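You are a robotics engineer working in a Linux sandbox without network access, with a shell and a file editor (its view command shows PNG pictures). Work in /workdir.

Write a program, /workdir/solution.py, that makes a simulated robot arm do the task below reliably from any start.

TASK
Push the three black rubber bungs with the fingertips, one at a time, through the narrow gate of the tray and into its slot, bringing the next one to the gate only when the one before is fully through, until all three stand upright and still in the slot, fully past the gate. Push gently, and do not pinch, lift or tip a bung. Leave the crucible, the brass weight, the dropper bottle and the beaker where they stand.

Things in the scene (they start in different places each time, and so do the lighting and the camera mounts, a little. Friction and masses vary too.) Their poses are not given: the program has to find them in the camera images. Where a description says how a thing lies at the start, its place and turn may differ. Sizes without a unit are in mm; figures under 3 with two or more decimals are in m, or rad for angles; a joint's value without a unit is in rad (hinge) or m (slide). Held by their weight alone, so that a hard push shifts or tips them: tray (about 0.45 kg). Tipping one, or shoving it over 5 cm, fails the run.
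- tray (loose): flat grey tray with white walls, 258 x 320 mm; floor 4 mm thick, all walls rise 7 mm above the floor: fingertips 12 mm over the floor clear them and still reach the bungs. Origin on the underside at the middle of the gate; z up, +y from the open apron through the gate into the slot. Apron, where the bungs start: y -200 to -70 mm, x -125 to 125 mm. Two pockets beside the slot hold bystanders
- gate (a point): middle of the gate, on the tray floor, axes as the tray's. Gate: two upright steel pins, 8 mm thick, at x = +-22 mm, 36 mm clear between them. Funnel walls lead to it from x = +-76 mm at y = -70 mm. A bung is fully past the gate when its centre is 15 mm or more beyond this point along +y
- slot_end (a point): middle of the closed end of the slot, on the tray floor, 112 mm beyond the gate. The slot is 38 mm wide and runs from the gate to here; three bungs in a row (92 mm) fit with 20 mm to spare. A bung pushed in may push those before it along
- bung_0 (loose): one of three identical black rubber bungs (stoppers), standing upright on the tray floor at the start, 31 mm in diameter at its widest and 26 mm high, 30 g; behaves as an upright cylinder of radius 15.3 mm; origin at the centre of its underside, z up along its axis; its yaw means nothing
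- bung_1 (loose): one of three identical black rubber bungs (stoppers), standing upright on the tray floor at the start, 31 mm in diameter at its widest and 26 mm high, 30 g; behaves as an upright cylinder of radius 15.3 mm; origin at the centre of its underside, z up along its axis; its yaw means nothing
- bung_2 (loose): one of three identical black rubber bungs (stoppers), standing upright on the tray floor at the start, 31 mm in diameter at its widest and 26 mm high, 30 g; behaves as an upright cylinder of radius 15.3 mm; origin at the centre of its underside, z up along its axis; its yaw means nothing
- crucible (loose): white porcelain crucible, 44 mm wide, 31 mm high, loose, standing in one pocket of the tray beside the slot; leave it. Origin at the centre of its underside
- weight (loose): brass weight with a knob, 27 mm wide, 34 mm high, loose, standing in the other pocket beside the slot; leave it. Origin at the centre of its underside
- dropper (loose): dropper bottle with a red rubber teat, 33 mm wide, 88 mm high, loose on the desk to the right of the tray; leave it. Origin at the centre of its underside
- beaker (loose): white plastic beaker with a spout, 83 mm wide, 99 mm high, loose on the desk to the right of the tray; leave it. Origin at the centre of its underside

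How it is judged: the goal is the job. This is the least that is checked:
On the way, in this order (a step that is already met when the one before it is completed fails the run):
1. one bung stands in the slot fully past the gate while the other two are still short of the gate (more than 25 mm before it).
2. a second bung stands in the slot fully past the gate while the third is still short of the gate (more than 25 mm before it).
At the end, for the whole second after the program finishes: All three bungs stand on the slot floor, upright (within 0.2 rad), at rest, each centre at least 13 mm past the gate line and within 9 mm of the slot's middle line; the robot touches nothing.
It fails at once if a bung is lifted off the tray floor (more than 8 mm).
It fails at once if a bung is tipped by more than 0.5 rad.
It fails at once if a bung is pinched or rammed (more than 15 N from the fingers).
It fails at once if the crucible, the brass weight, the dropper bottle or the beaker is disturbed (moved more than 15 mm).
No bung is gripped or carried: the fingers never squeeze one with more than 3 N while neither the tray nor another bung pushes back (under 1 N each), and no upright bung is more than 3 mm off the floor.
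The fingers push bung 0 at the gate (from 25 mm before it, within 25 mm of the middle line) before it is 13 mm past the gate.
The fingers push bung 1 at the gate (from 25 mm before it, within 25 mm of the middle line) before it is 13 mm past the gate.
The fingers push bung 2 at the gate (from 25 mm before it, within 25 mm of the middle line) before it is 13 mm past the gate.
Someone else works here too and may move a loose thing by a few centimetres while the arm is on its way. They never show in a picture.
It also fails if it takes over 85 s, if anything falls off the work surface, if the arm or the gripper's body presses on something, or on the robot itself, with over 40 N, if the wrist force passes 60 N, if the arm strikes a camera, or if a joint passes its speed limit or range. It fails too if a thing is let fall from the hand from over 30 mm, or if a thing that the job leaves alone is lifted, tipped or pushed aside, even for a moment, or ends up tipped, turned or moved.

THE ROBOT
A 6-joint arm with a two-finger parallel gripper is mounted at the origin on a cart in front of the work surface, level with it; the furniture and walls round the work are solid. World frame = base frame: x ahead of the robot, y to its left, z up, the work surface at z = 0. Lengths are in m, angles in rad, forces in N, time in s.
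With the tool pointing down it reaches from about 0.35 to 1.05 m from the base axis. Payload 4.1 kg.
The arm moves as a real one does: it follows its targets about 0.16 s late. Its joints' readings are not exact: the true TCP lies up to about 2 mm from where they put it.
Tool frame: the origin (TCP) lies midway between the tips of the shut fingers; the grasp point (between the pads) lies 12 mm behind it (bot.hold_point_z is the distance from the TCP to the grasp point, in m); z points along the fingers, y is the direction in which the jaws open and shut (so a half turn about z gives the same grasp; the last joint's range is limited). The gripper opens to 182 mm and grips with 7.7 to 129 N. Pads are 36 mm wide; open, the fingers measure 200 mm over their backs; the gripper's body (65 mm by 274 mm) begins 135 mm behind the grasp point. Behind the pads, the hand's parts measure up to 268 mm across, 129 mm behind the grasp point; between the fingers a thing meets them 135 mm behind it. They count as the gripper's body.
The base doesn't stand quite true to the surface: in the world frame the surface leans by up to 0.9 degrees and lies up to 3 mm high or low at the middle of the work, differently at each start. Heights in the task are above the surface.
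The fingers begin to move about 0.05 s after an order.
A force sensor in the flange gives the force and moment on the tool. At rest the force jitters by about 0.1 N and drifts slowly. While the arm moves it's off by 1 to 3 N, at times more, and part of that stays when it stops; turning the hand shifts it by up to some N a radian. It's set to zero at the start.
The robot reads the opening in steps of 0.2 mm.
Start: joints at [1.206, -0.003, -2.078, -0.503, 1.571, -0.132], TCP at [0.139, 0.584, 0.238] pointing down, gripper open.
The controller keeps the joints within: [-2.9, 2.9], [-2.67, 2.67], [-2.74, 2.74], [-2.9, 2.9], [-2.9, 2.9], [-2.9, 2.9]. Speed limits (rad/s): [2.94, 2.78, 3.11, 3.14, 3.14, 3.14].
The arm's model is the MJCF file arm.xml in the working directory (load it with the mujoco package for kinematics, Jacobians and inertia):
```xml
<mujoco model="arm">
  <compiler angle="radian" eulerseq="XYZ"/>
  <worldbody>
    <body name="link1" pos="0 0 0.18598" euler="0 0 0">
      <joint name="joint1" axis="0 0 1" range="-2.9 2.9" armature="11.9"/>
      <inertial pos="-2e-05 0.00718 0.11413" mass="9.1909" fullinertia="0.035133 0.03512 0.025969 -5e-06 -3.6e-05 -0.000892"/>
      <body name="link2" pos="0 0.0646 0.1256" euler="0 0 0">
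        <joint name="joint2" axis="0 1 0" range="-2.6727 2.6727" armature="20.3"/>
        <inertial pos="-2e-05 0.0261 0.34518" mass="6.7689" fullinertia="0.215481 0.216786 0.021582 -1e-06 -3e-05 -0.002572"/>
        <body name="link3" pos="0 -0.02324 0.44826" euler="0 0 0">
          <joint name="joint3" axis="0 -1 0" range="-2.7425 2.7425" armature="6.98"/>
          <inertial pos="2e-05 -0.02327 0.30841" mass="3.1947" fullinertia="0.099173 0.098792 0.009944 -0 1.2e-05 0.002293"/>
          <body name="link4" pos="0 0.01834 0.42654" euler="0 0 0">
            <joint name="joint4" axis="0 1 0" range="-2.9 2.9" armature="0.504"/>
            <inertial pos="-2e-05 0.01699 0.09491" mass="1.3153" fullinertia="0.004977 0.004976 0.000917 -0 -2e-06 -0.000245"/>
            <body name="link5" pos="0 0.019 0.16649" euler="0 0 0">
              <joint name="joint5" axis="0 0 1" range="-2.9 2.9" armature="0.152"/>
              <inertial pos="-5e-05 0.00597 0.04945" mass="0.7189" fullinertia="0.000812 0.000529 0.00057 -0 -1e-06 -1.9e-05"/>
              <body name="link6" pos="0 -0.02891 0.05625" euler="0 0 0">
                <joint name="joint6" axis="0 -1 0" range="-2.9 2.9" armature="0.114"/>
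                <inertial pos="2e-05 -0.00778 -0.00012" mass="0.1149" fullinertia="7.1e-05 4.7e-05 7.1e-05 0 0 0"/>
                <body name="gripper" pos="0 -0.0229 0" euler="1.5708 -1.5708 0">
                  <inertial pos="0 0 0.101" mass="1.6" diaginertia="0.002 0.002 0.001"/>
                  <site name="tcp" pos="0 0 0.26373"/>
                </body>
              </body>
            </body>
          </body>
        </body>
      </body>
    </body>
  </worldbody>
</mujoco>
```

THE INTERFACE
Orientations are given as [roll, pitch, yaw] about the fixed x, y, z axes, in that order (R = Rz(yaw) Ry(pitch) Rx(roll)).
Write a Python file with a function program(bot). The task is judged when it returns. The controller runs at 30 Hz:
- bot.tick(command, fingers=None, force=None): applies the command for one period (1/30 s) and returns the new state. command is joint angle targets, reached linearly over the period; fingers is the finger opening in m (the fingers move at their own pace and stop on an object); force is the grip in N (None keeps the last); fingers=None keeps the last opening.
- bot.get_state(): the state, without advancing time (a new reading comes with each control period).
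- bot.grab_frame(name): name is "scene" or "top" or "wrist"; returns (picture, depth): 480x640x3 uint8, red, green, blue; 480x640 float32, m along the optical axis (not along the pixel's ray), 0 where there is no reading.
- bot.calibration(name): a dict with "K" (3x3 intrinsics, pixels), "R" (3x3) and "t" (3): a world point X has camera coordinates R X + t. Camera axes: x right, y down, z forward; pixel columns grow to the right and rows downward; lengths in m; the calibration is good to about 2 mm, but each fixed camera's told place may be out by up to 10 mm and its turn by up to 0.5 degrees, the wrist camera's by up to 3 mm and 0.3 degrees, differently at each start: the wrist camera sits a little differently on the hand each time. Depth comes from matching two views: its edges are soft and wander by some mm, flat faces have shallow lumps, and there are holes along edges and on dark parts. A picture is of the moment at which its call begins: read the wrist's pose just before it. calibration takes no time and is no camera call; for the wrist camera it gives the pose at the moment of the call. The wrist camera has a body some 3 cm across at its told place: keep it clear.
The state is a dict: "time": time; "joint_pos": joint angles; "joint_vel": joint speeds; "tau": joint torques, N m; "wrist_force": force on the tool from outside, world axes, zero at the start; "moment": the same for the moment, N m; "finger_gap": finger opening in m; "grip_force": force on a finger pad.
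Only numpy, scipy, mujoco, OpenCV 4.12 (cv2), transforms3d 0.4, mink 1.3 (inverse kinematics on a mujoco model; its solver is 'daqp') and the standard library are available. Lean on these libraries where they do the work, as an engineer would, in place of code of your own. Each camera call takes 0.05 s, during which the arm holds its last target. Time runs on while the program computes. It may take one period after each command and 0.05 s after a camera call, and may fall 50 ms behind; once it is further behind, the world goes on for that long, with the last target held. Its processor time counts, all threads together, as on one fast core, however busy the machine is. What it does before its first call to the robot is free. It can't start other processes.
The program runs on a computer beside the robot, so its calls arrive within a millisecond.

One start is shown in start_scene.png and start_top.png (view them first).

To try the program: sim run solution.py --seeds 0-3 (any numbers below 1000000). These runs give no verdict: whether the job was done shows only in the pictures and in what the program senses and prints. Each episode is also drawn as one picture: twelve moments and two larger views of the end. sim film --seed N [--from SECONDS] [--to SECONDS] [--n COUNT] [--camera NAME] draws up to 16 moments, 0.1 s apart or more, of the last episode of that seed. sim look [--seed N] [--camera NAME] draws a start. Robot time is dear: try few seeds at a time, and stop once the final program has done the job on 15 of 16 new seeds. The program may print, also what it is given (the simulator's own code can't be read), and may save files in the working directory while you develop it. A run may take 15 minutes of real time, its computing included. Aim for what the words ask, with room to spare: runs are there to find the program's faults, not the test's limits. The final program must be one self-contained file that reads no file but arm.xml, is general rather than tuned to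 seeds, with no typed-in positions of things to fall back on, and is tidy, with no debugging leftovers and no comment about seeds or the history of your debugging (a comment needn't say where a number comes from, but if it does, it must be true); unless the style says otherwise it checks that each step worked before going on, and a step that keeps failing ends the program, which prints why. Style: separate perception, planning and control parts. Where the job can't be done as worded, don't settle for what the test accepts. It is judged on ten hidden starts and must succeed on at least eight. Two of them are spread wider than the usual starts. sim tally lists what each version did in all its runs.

View /workdir/start_scene.png

View /workdir/start_top.png

```bash
cd /workdir; ls -la; cat arm.xml | head -5; sim --help; nproc
```

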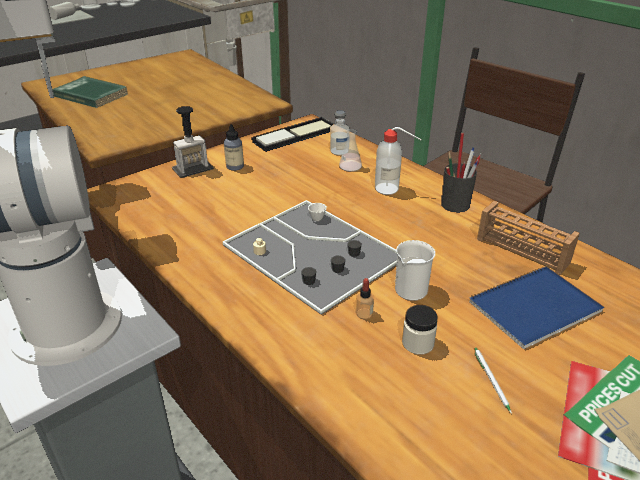

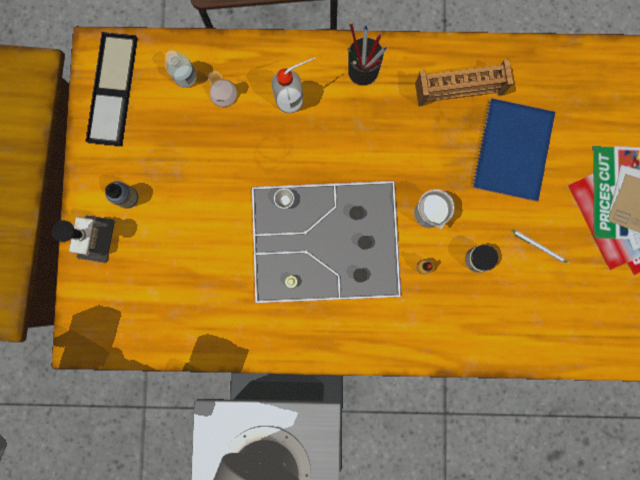

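```text
total 956
drwxr-xr-x  3 agent agent   4096 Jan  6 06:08 .
drwxr-xr-x 23 root  root    4096 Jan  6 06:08 ..
-rw-r--r--  1 agent agent   2097 Jan  1  1970 arm.xml
drwxr-xr-x  2 agent agent   4096 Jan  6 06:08 pics
-rw-r--r--  1 agent agent 517259 Jan  1  1970 start_scene.png
-rw-r--r--  1 agent agent 441574 Jan  1  1970 start_top.png
<mujoco model="arm">
  <compiler angle="radian" eulerseq="XYZ"/>
  <worldbody>
    <body name="link1" pos="0 0 0.18598" euler="0 0 0">
      <joint name="joint1" axis="0 0 1" range="-2.9 2.9" armature="11.9"/>
usage: sim [-h] {run,look,film,tally} ...

positional arguments:
  {run,look,film,tally}

options:
  -h, --help            show this help message and exit
4
```

```bash
cd /workdir; sim run -h; sim look -h; sim film -h; ls pics; for s in 1 2 3 4 5 6; do sim look --seed $s --camera top; done; sim look --seed 1 --camera wrist; ls pics
```

```text
usage: sim run [-h] [--seeds SEEDS] [--film] program

positional arguments:
  program

options:
  -h, --help     show this help message and exit
  --seeds SEEDS
  --film
usage: sim look [-h] [--seed SEED] [--camera CAMERA]

options:
  -h, --help       show this help message and exit
  --seed SEED
  --camera CAMERA
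usage: sim film [-h] [--seed SEED] [--from START] [--to STOP] [--n N]
                [--camera CAMERA]

options:
  -h, --help       show this help message and exit
  --seed SEED
  --from START
  --to STOP
  --n N
  --camera CAMERA
picture: /workdir/pics/look_1.png
picture: /workdir/pics/look_2.png
picture: /workdir/pics/look_3.png
picture: /workdir/pics/look_4.png
picture: /workdir/pics/look_5.png
picture: /workdir/pics/look_6.png
picture: /workdir/pics/look_7.png
look_1.png
look_2.png
look_3.png
look_4.png
look_5.png
look_6.png
look_7.png
```

```bash
cd /workdir; python3 -c "
import cv2,numpy as np
I=[cv2.imread(f'pics/look_{i}.png') for i in range(1,7)]
print(I[0].shape)
cv2.imwrite('m.png',np.vstack([np.hstack(I[:3]),np.hstack(I[3:])]))"
```

View /workdir/m.png

View /workdir/pics/look_7.png

```text
(480, 640, 3)
```

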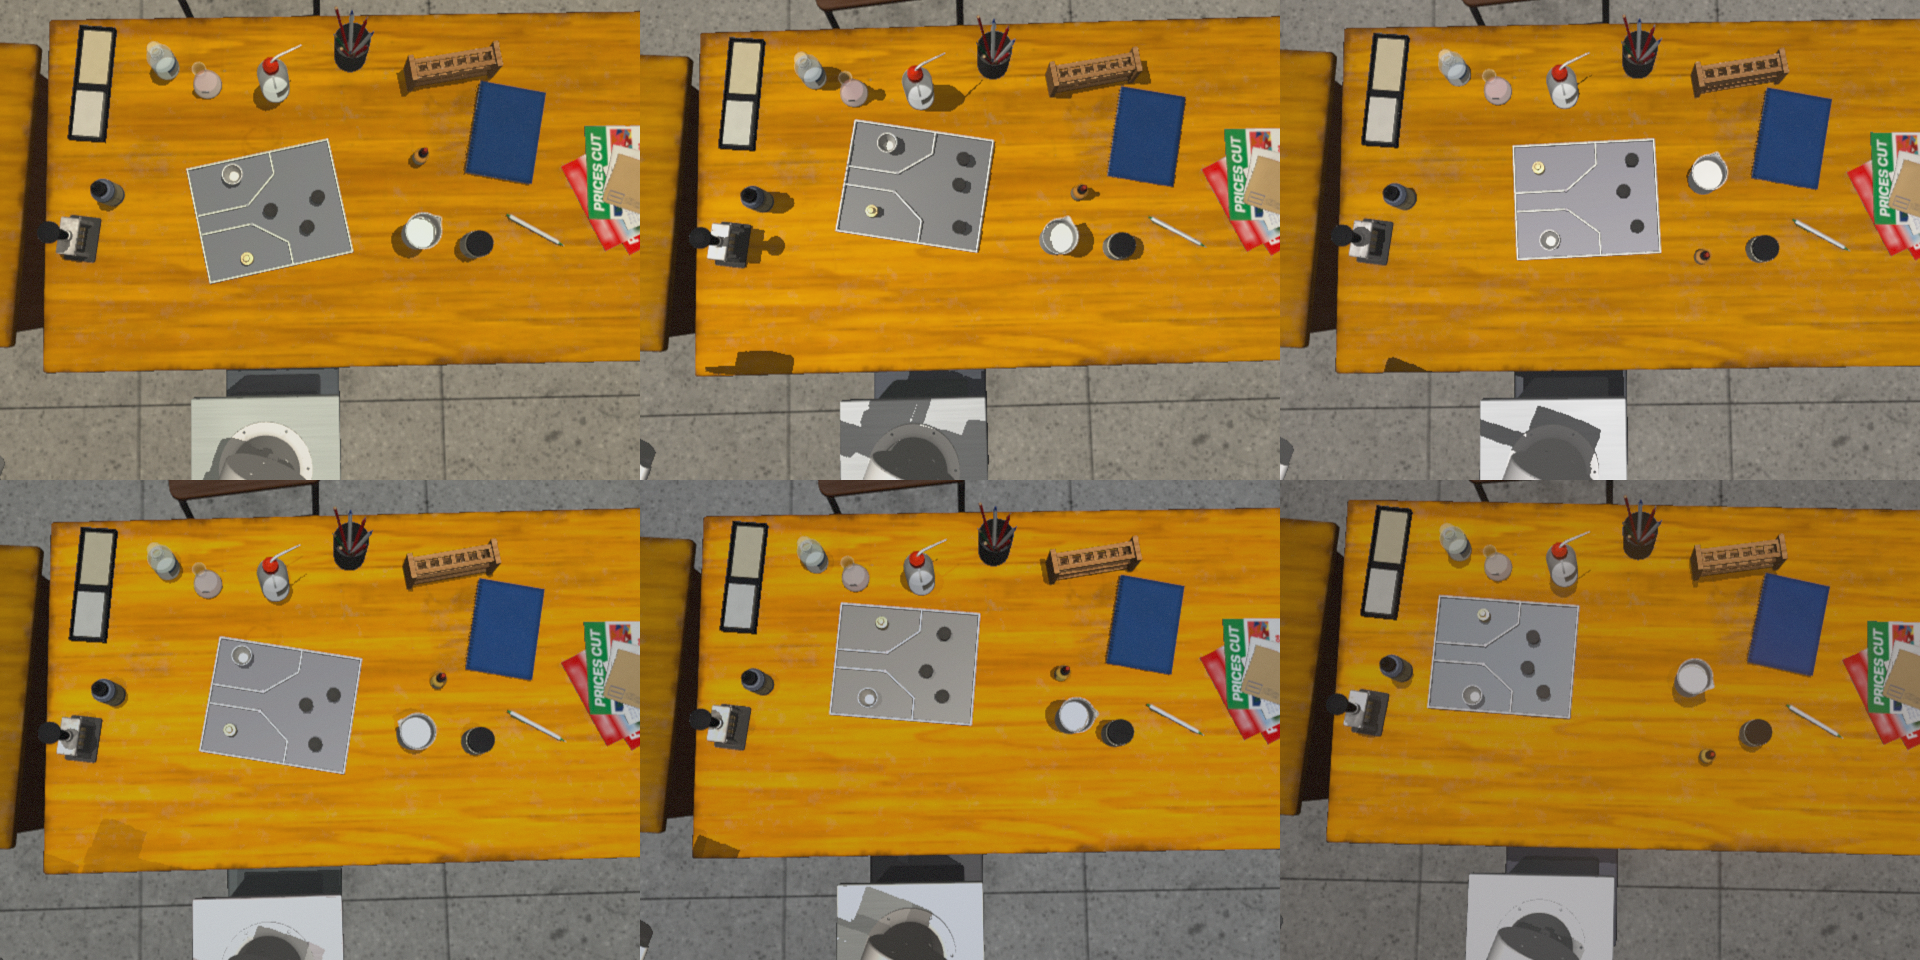

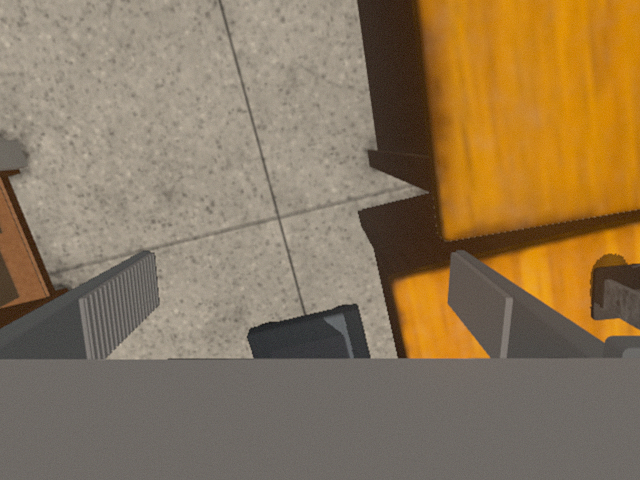

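```bash
cd /workdir; mkdir -p d; cat > probe.py <<'E'
import numpy as np, mujoco, pickle, cv2
from scipy.spatial.transform import Rotation as Rot
m=mujoco.MjModel.from_xml_path('arm.xml'); d=mujoco.MjData(m)
def fk(q):
    d.qpos[:]=q; mujoco.mj_kinematics(m,d); mujoco.mj_comPos(m,d)
    return d.site_xpos[0].copy(), d.site_xmat[0].reshape(3,3).copy()
def ik(p,R,q):
    q=q.copy()
    for i in range(30):
        a,B=fk(q); e=np.r_[p-a,Rot.from_matrix(R@B.T).as_rotvec()]
        J=np.zeros((6,6)); mujoco.mj_jacSite(m,d,J[:3],J[3:],0)
        q+=np.linalg.solve(J,e)
        if abs(e).max()<1e-7:break
    return q
def program(bot):
    np.set_printoptions(precision=4,suppress=True)
    s=bot.get_state(); q=np.array(s['joint_pos']); p,R=fk(q); print(p,R,s)
    out=[]
    def snap(n):
        s=bot.get_state(); c=bot.calibration(n); im,de=bot.grab_frame(n)
        out.append(dict(n=n,s=s,c=c,im=im,de=de,fk=fk(s['joint_pos'])))
    for n in('top','scene','wrist'):
        snap(n); c=out[-1]['c']; print(n,c['K'],c['R'],-np.array(c['R']).T@c['t'])
    print('cam in tool',R.T@(-np.array(c['R']).T@c['t']-p),R.T@np.array(c['R']).T)
    def go(p,R,T,g):
        nonlocal q
        p0,R0=fk(q); rv=Rot.from_matrix(R@R0.T).as_rotvec(); n=int(T*30)
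        for i in range(1,n+1):
            u=i/n;u=u*u*(3-2*u)
            q=ik(p0+(p-p0)*u,Rot.from_rotvec(rv*u).as_matrix()@R0,q); bot.tick(q,fingers=g)
        for i in range(15): s=bot.tick(q)
        print(q,fk(s['joint_pos'])[0]-p,s['wrist_force'],s['finger_gap'])
    def RR(a):
        x=np.array([np.cos(a),np.sin(a),0]);z=np.array([0,0,-1.]);return np.c_[x,np.cross(z,x),z]
    a0=np.arctan2(R[1,0],R[0,0]);print(a0)
    go(np.array([.4,.4,.28]),R,1.5,.016)
    a=np.pi/2 if a0>0 else -np.pi/2
    go(np.array([.58,-.1,.2]),RR(a),2.5,.016); snap('wrist');snap('top');snap('scene')
    go(np.array([.58,-.1,.12]),RR(a),1,.016); snap('wrist')
    go(np.array([.58,-.03,.05]),RR(a),1,.016); snap('wrist');snap('top');snap('scene')
    go(np.array([.58,-.03,.05]),RR(a),.5,.0); snap('wrist')
    pickle.dump(out,open('d/probe.pkl','wb'))
E
sim run probe.py --seeds 0; python3 -c "
import pickle,cv2,numpy as np
o=pickle.load(open('d/probe.pkl','rb'))
I=[x['im'][...,::-1] for x in o[3:]]
I.append(cv2.applyColorMap(np.uint8(np.clip(o[7]['de']*600,0,255)),cv2.COLORMAP_JET))
cv2.imwrite('m.png',np.vstack([np.hstack(I[i:i+3]) for i in (0,3,6)]))"
```

View /workdir/m.png

```text
seed 0: ran (10.85 s)
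  peaks (forces smoothed over 0.04 s; joint_speed as a share of its limit): {'wrist_N': 1.81, 'joint_speed': 0.24}
  printed:
    [0.1388 0.5832 0.2378] [[ 0.2317  0.9728 -0.0005]
     [ 0.9728 -0.2317 -0.0013]
     [-0.0014 -0.0002 -1.    ]] {'time': 0.0, 'joint_pos': array([ 1.2055, -0.003 , -2.0783, -0.5032,  1.5708, -0.1315]), 'joint_vel': array([ 0.0004, -0.0003, -0.0008, -0.0006, -0.0007,  0.    ]), 'tau': array([ -0.006 , -28.7577,  28.5018,  -6.4618,  -0.0051,   0.009 ]), 'wrist_force': array([0., 0., 0.]), 'moment': array([-0.    , -0.0005,  0.0003]), 'grip_force': 0.0, 'finger_gap': 0.182085}
    top [[612.0774   0.     323.658 ]
     [  0.     612.0774 232.155 ]
     [  0.       0.       1.    ]] [[-0.0002 -1.     -0.0068]
     [-0.9947  0.0009 -0.1032]
     [ 0.1032  0.0068 -0.9946]] [ 0.3958 -0.1183  1.3504]
    scene [[580.2987   0.     319.6738]
     [  0.     580.2987 232.654 ]
     [  0.       0.       1.    ]] [[ 0.7536 -0.6563 -0.0366]
     [-0.3822 -0.3922 -0.8367]
     [ 0.5348  0.6445 -0.5464]] [-0.1678 -0.9503  0.7296]
    wrist [[408.1124   0.     320.1482]
     [  0.     408.1124 235.9624]
     [  0.       0.       1.    ]] [[ 0.9726 -0.2325 -0.0013]
     [-0.2261 -0.9473  0.2271]
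     [-0.054  -0.2206 -0.9739]] [0.166  0.6605 0.4824]
    cam in tool [ 0.0811  0.0085 -0.2448] [[-0.0008 -0.9742 -0.2257]
     [ 1.     -0.0005 -0.0012]
     [ 0.0011 -0.2257  0.9742]]
    1.3369995939662074
    [ 0.6462 -0.1284 -2.0846 -0.3842  1.57   -0.6908] [-0.0005  0.0001 -0.0002] [-0.2272  0.4712 -0.6951] 0.015921
    [-0.3049  0.0241 -2.1562 -0.6095  1.5708 -1.8757] [-0.0002  0.      0.0003] [-2.096   0.2084 -0.4335] 0.015921
    [-0.3049  0.1705 -2.241  -0.8407  1.5708 -1.8757] [ 0.0003 -0.0001  0.0002] [-1.5222  0.36    0.4243] 0.015921
    [-0.1876  0.3232 -2.3028 -1.0552  1.5708 -1.7584] [ 0.      0.0001 -0.0001] [-1.5587  0.0364  0.4236] 0.015921
    [-0.1876  0.3232 -2.3028 -1.0552  1.5708 -1.7584] [-0.      0.0001 -0.0001] [-1.6383  0.0487 -0.0382] 0.000549
seed 0 drawn, picture: /workdir/pics/film_1_0.png
1 run
```

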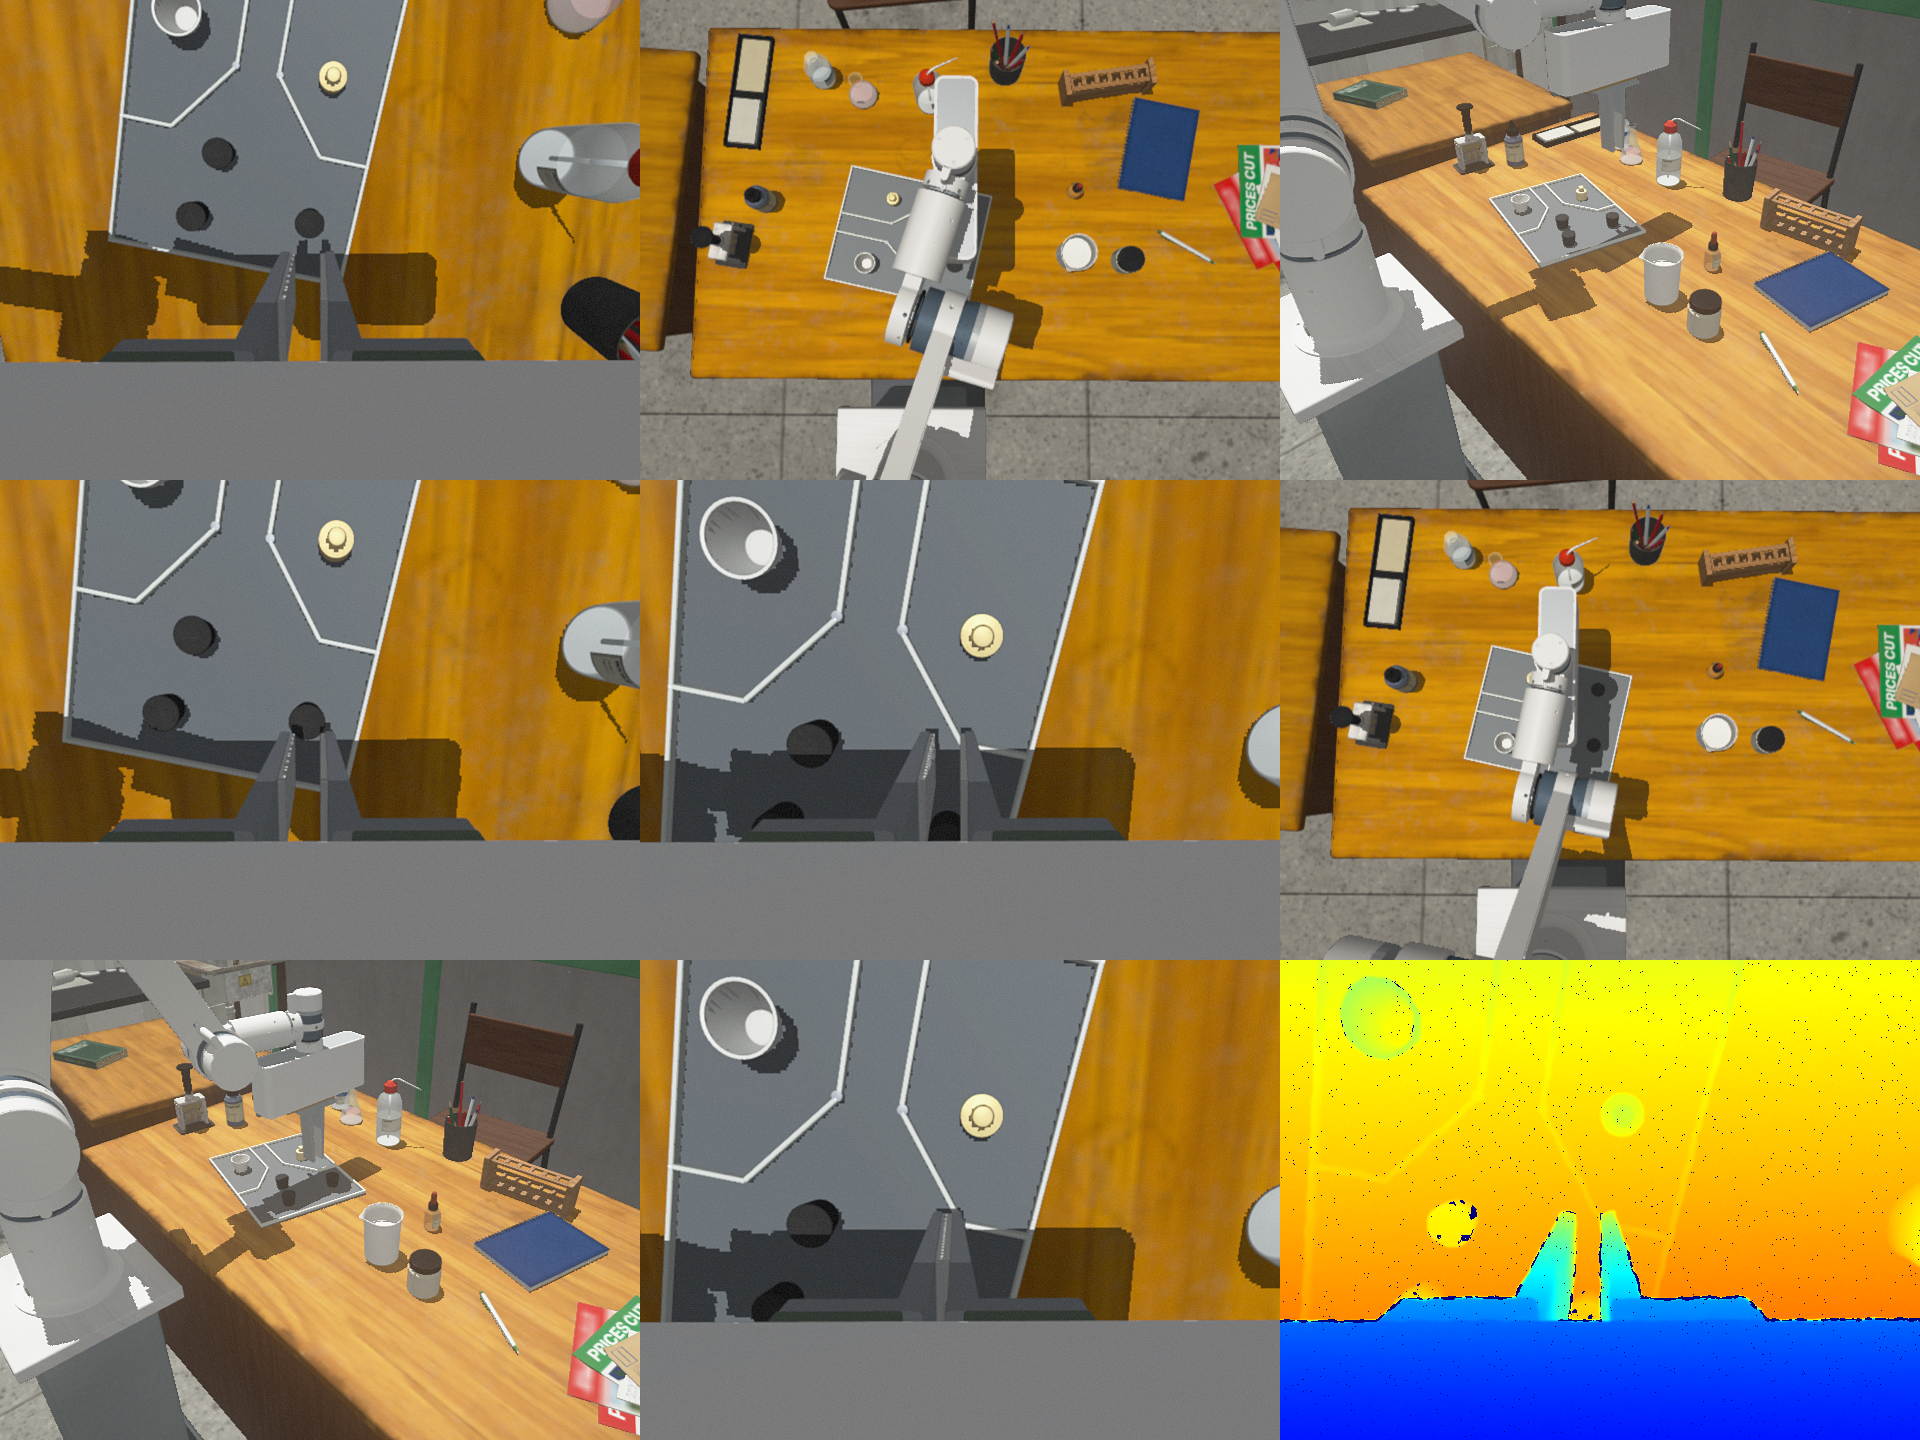

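```bash
cd /workdir; cat > an.py <<'E'
import pickle,cv2,numpy as np
np.set_printoptions(precision=1,suppress=True,linewidth=200)
o=pickle.load(open('d/probe.pkl','rb'))
def cloud(x):
    K,R,t=[np.array(x['c'][k]) for k in 'KRt']
    v,u=np.mgrid[:480,:640]; P=np.dstack([(u-K[0,2])/K[0,0],(v-K[1,2])/K[1,1],np.ones(u.shape)])*x['de'][...,None]
    return (P-t)@R
x=o[7]; W=cloud(x); p,R=x['fk']; T=(W-p)@R*1000
for v in range(248,345,6):
    print(v,[ (u,tuple(T[v,u].round().astype(int).tolist())) for u in range(250,360,7) if x['de'][v,u]>0 and T[v,u,2]<10])
a=cv2.resize(x['im'][200:380,140:400,::-1],None,fx=4,fy=4,interpolation=cv2.INTER_CUBIC)
a=np.uint8(255*(a/255.)**.6)
h=cv2.applyColorMap(np.uint8(np.clip((W[...,2]+.005)*6000,0,255)),cv2.COLORMAP_JET);h[x['de']==0]=0
b=cv2.resize(h[200:380,140:400],None,fx=4,fy=4,interpolation=cv2.INTER_NEAREST)
L=[]
for i in (0,3,6):
    W=cloud(o[i]);h=cv2.applyColorMap(np.uint8(np.clip((W[...,2]+.005)*6000,0,255)),cv2.COLORMAP_JET);h[o[i]['de']==0]=0;L.append(h)
L=np.hstack(L); L=cv2.copyMakeBorder(L,0,0,0,160,0)
cv2.imwrite('m.png',np.vstack([np.hstack([a,b]),L]))
E
python3 an.py
```

View /workdir/m.png

```text
248 []
254 [(285, (15, -13, -8)), (292, (13, -9, -1)), (327, (15, 12, -8)), (334, (12, 17, 5))]
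260 [(278, (15, -16, -19)), (285, (15, -12, -22)), (292, (14, -8, -16)), (320, (7, 8, 5)), (327, (16, 12, -22)), (334, (16, 16, -22))]
266 [(278, (16, -14, -35)), (285, (16, -11, -34)), (292, (13, -8, -26)), (320, (3, 8, 8)), (327, (15, 12, -33)), (334, (16, 16, -35))]
272 [(271, (9, -20, -23)), (278, (16, -13, -44)), (285, (15, -10, -42)), (292, (10, -7, -28)), (327, (15, 12, -42)), (334, (16, 15, -45))]
278 [(271, (15, -16, -53)), (278, (15, -13, -53)), (285, (14, -9, -50)), (292, (6, -8, -26)), (327, (15, 12, -52)), (334, (16, 15, -55)), (341, (12, 19, -43))]
284 [(264, (9, -21, -44)), (271, (15, -15, -62)), (278, (15, -12, -61)), (285, (14, -9, -59)), (292, (3, -8, -26)), (327, (15, 12, -62)), (334, (16, 15, -62)), (341, (16, 18, -63))]
290 [(264, (16, -17, -70)), (271, (16, -14, -71)), (278, (15, -11, -68)), (285, (14, -8, -67)), (292, (1, -7, -33)), (327, (15, 11, -69)), (334, (16, 15, -70)), (341, (16, 18, -71)), (348, (-9, 26, -5))]
296 [(264, (16, -16, -80)), (271, (16, -13, -78)), (278, (15, -10, -75)), (285, (14, -7, -73)), (292, (-3, -7, -30)), (327, (15, 11, -77)), (334, (16, 14, -79)), (341, (16, 17, -78))]
302 [(257, (16, -18, -86)), (264, (16, -15, -85)), (271, (15, -12, -83)), (278, (13, -10, -78)), (285, (12, -7, -75)), (292, (-8, -8, -27)), (327, (15, 11, -82)), (334, (16, 14, -85)), (341, (16, 17, -85)), (348, (12, 21, -75))]
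308 [(250, (-17, -34, -15)), (257, (16, -17, -91)), (264, (16, -14, -91)), (271, (15, -12, -90)), (278, (11, -10, -80)), (285, (8, -8, -72)), (292, (-8, -7, -36)), (327, (13, 11, -84)), (334, (15, 14, -90)), (341, (16, 17, -91)), (348, (15, 20, -90))]
314 [(250, (15, -19, -96)), (257, (16, -16, -97)), (264, (16, -14, -97)), (271, (15, -11, -96)), (278, (8, -10, -79)), (285, (5, -8, -72)), (292, (-14, -8, -30)), (327, (9, 11, -83)), (334, (16, 14, -97)), (341, (16, 16, -97)), (348, (16, 19, -97))]
320 [(250, (15, -18, -102)), (257, (16, -15, -104)), (264, (16, -13, -102)), (271, (15, -10, -100)), (278, (6, -10, -82)), (285, (4, -7, -77)), (292, (-16, -8, -33)), (320, (-30, 8, -3)), (327, (5, 11, -80)), (334, (16, 14, -103)), (341, (16, 16, -103)), (348, (16, 19, -102)), (355, (15, 22, -100))]
326 [(250, (16, -17, -108)), (257, (16, -15, -107)), (264, (16, -12, -107)), (271, (14, -10, -105)), (278, (4, -10, -83)), (285, (1, -7, -76)), (292, (-24, -8, -25)), (327, (3, 11, -81)), (334, (16, 13, -108)), (341, (16, 16, -109)), (348, (16, 18, -108)), (355, (15, 21, -107))]
332 [(250, (16, -16, -112)), (257, (16, -14, -112)), (264, (16, -11, -113)), (271, (12, -10, -106)), (278, (2, -10, -84)), (285, (-2, -8, -76)), (292, (-40, -10, 0)), (327, (3, 11, -87)), (334, (16, 13, -113)), (341, (16, 16, -112)), (348, (16, 18, -112)), (355, (16, 21, -113))]
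338 [(250, (24, -13, -133)), (257, (16, -13, -118)), (264, (15, -11, -115)), (271, (9, -10, -105)), (278, (0, -10, -85)), (285, (-4, -7, -77)), (327, (3, 11, -93)), (334, (19, 13, -123)), (341, (19, 15, -123)), (348, (21, 17, -128)), (355, (21, 19, -127))]
344 [(250, (25, -11, -139)), (257, (18, -12, -126)), (264, (15, -11, -119)), (271, (7, -10, -104)), (278, (-5, -10, -82)), (285, (-7, -7, -78)), (327, (-3, 11, -86)), (334, (24, 12, -138)), (341, (25, 14, -138)), (348, (25, 16, -139)), (355, (25, 18, -139))]
```

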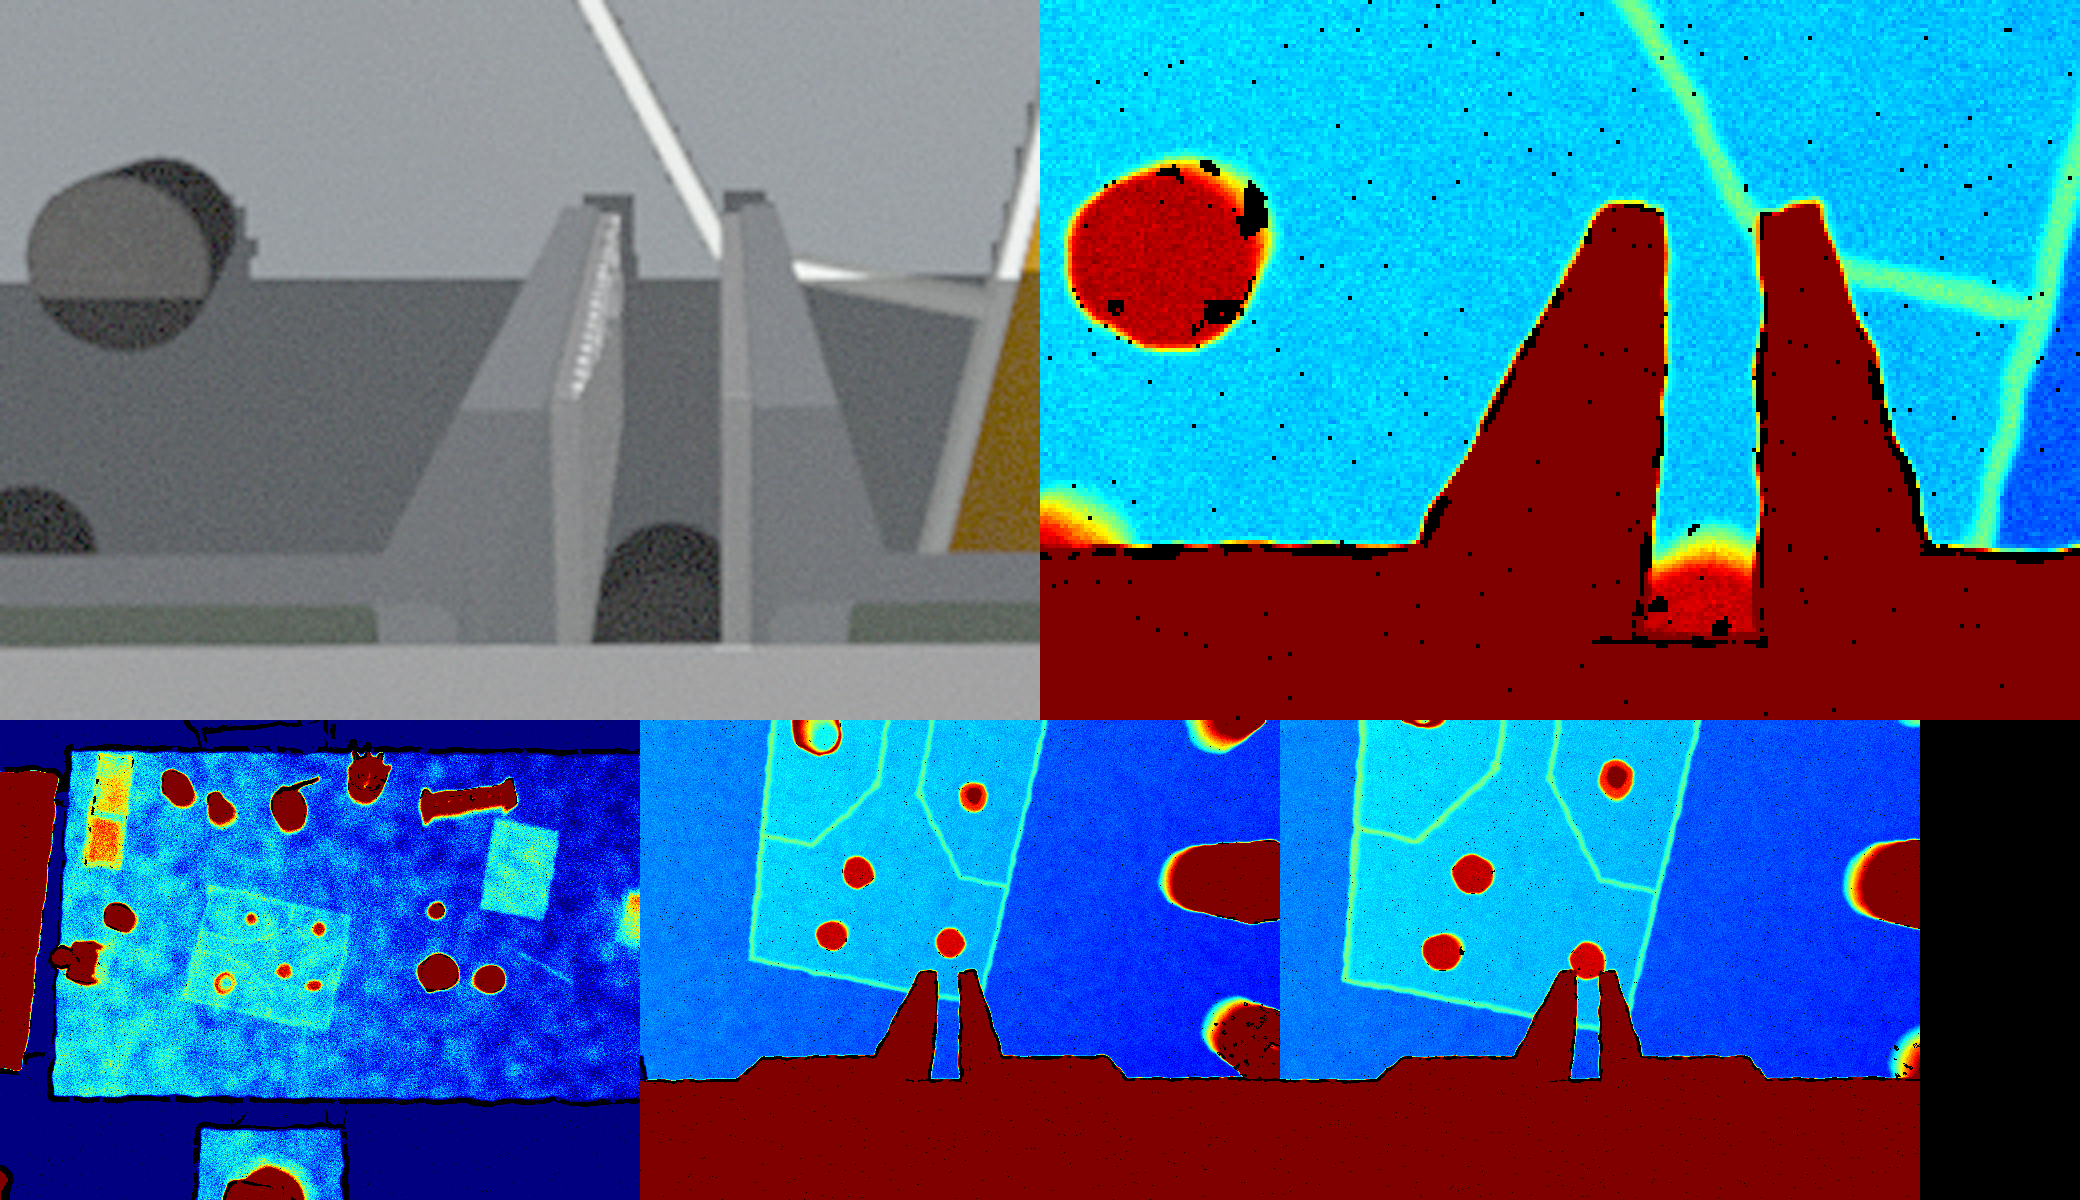

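```bash
cd /workdir; cat > an2.py <<'E'
exec(open('an.py').read().split("x=o[7]")[0])
from scipy import ndimage as nd
for i in (0,1,3):
    W=cloud(o[i]); m=(W[...,2]>.06)&(o[i]['de']>0)&(W[...,0]>.3)&(W[...,0]<1.1)&(abs(W[...,1])<.5)
    l,n=nd.label(m); print(o[i]['n'])
    for k in range(1,n+1):
        P=W[l==k]*1000
        if len(P)>15: print(len(P),P.min(0),P.max(0),np.percentile(P[:,2],98))
# rectified
for j,i in enumerate((3,6,7)):
    x=o[i];W=cloud(x);ok=x['de']>0
    m=ok&(W[...,0]>.42)&(W[...,0]<.6)&(abs(W[...,1])<.05)&(W[...,2]<.012)
    for it in range(5):
        A=np.dstack([W[...,0]-.53,W[...,1],np.ones((480,640))]);c=np.linalg.lstsq(A[m],W[m][:,2],rcond=None)[0];h=W[...,2]-A@c;m&=abs(h)<.002
    print(c*1000,h[m].std()*1000, np.histogram(h[ok]*1000,np.arange(-6,30))[0])
    K,R,t=[np.array(x['c'][k]) for k in 'KRt']
    X,Y=np.meshgrid(np.arange(.36,.72,.0005),np.arange(.18,-.22,-.0005))
    P=np.dstack([X,Y,(X-.53)*c[0]+Y*c[1]+c[2]+.007])@R.T+t;uv=P@K.T;uv=np.float32(uv[...,:2]/uv[...,2:])
    im=cv2.remap(x['im'],uv,None,cv2.INTER_CUBIC)[...,::-1]
    out=im if j==0 else np.hstack([out,im])
cv2.imwrite('m.png',out)
E
python3 an2.py; for s in $(seq 10 29); do sim look --seed $s --camera top >/dev/null; done;python3 -c "
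import cv2,numpy as np
I=[cv2.imread(f'pics/look_{i}.png')[20:340,130:510] for i in range(8,28)]
cv2.imwrite('m2.png',np.vstack([np.hstack(I[i:i+5]) for i in range(0,20,5)]))"
```

View /workdir/m.png

View /workdir/m2.png

```text
top
874 [ 863.8 -252.4   60. ] [ 959.1 -164.9  117.9] 105.42498090543646
645 [857.  179.6  60. ] [928.8 240.9 134. ] 130.1279726037635
903 [ 823.2 -499.9   60. ] [ 891.9 -325.4   87. ] 82.0729301794191
925 [803.2 -69.3  60.1] [884.9  -1.8 176.9] 171.32134139878514
316 [827.2  97.6  60.1] [875.7 137.6 106.7] 102.71477177327107
16 [802.7 491.3  60.4] [814.5 499.8  64.3] 64.24376257967899
492 [578.4 301.2  60.2] [630.  356.1 134.1] 126.58297960081444
55 [ 611.6 -361.8   60.2] [ 630.2 -344.7   86.1] 84.93918458100363
1007 [466.6 373.   60.1] [549.7 431.1 193.2] 189.54610571577265
796 [ 452.7 -387.8   60. ] [ 523.1 -310.1   88. ] 85.36303815050967
459 [ 449.1 -485.2   60. ] [ 497.9 -434.1   79.6] 77.93585395798729
scene
252 [679.5 451.8  60. ] [909.5 500.   82. ] 71.7880466789138
765 [460.7 364.7  60. ] [573.7 499.5 194.3] 189.46948057472233
564 [814.   88.1  60. ] [999.7 328.6 132.3] 122.59988738419982
351 [569.8 292.4  60. ] [689.7 499.7 125.7] 122.31605702320905
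823 [789.9 -75.2  60.1] [880.1  11.3 169.9] 164.1758546169626
23 [552.8 462.2  60.1] [598.1 497.8  80.5] 80.51909693443622
777 [ 856.6 -247.9   60.2] [1002.9 -136.5  127.1] 112.77817292625302
484 [ 816.9 -497.7   60.1] [ 896.  -311.4   85.3] 83.03150734258091
67 [ 605.8 -366.6   60.1] [ 630.6 -342.1   83.7] 83.47510847063208
1264 [ 442.5 -385.    60. ] [ 547.2 -265.4  102.3] 99.43966266574735
651 [ 436.5 -493.    60.1] [ 505.2 -427.5   80.9] 79.64572483430227
wrist
6415 [794.6 -73.6  60. ] [871.3  -1.2 153.7] 147.8350581567228
88553 [ 309.6 -233.8   62.8] [857.3 -67.8 393.1] 391.51095072236154
2218 [ 847.6 -235.4   60. ] [ 916.8 -165.4  127. ] 98.8185122081262
16 [ 912.2 -219.1   60.1] [ 914.6 -213.4   62.5] 62.45198138516638
[-6.5  4.   8.6] 0.8292852140340768 [16527 50729 47358 14103  8470 21463 20361  7081  1859  1327  1462  1631  1340   657   270   257   236   210   253   221   227   215   221   236   195   225   254   279   346   283   412   841   853
   350   207]
[-6.4  4.6  8.8] 0.7693615415921493 [11271 46956 47371 12043  8356 29893 29362  7902  1774  1331  1535  1982  2110   982   304   196   167   160   173   183   170   184   163   170   191   195   231   312   382   315   447  1191  1277
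   441   145]
[-6.   4.   9.2] 0.7080673332895545 [ 7154 36332 34191  6493  9173 44352 43380  9836  2275  1813  1886  2589  3280  1825   493   313   309   329   292   311   290   312   356   341   302   307   359   506   586   449   455  1041  1030
   401   334]
```

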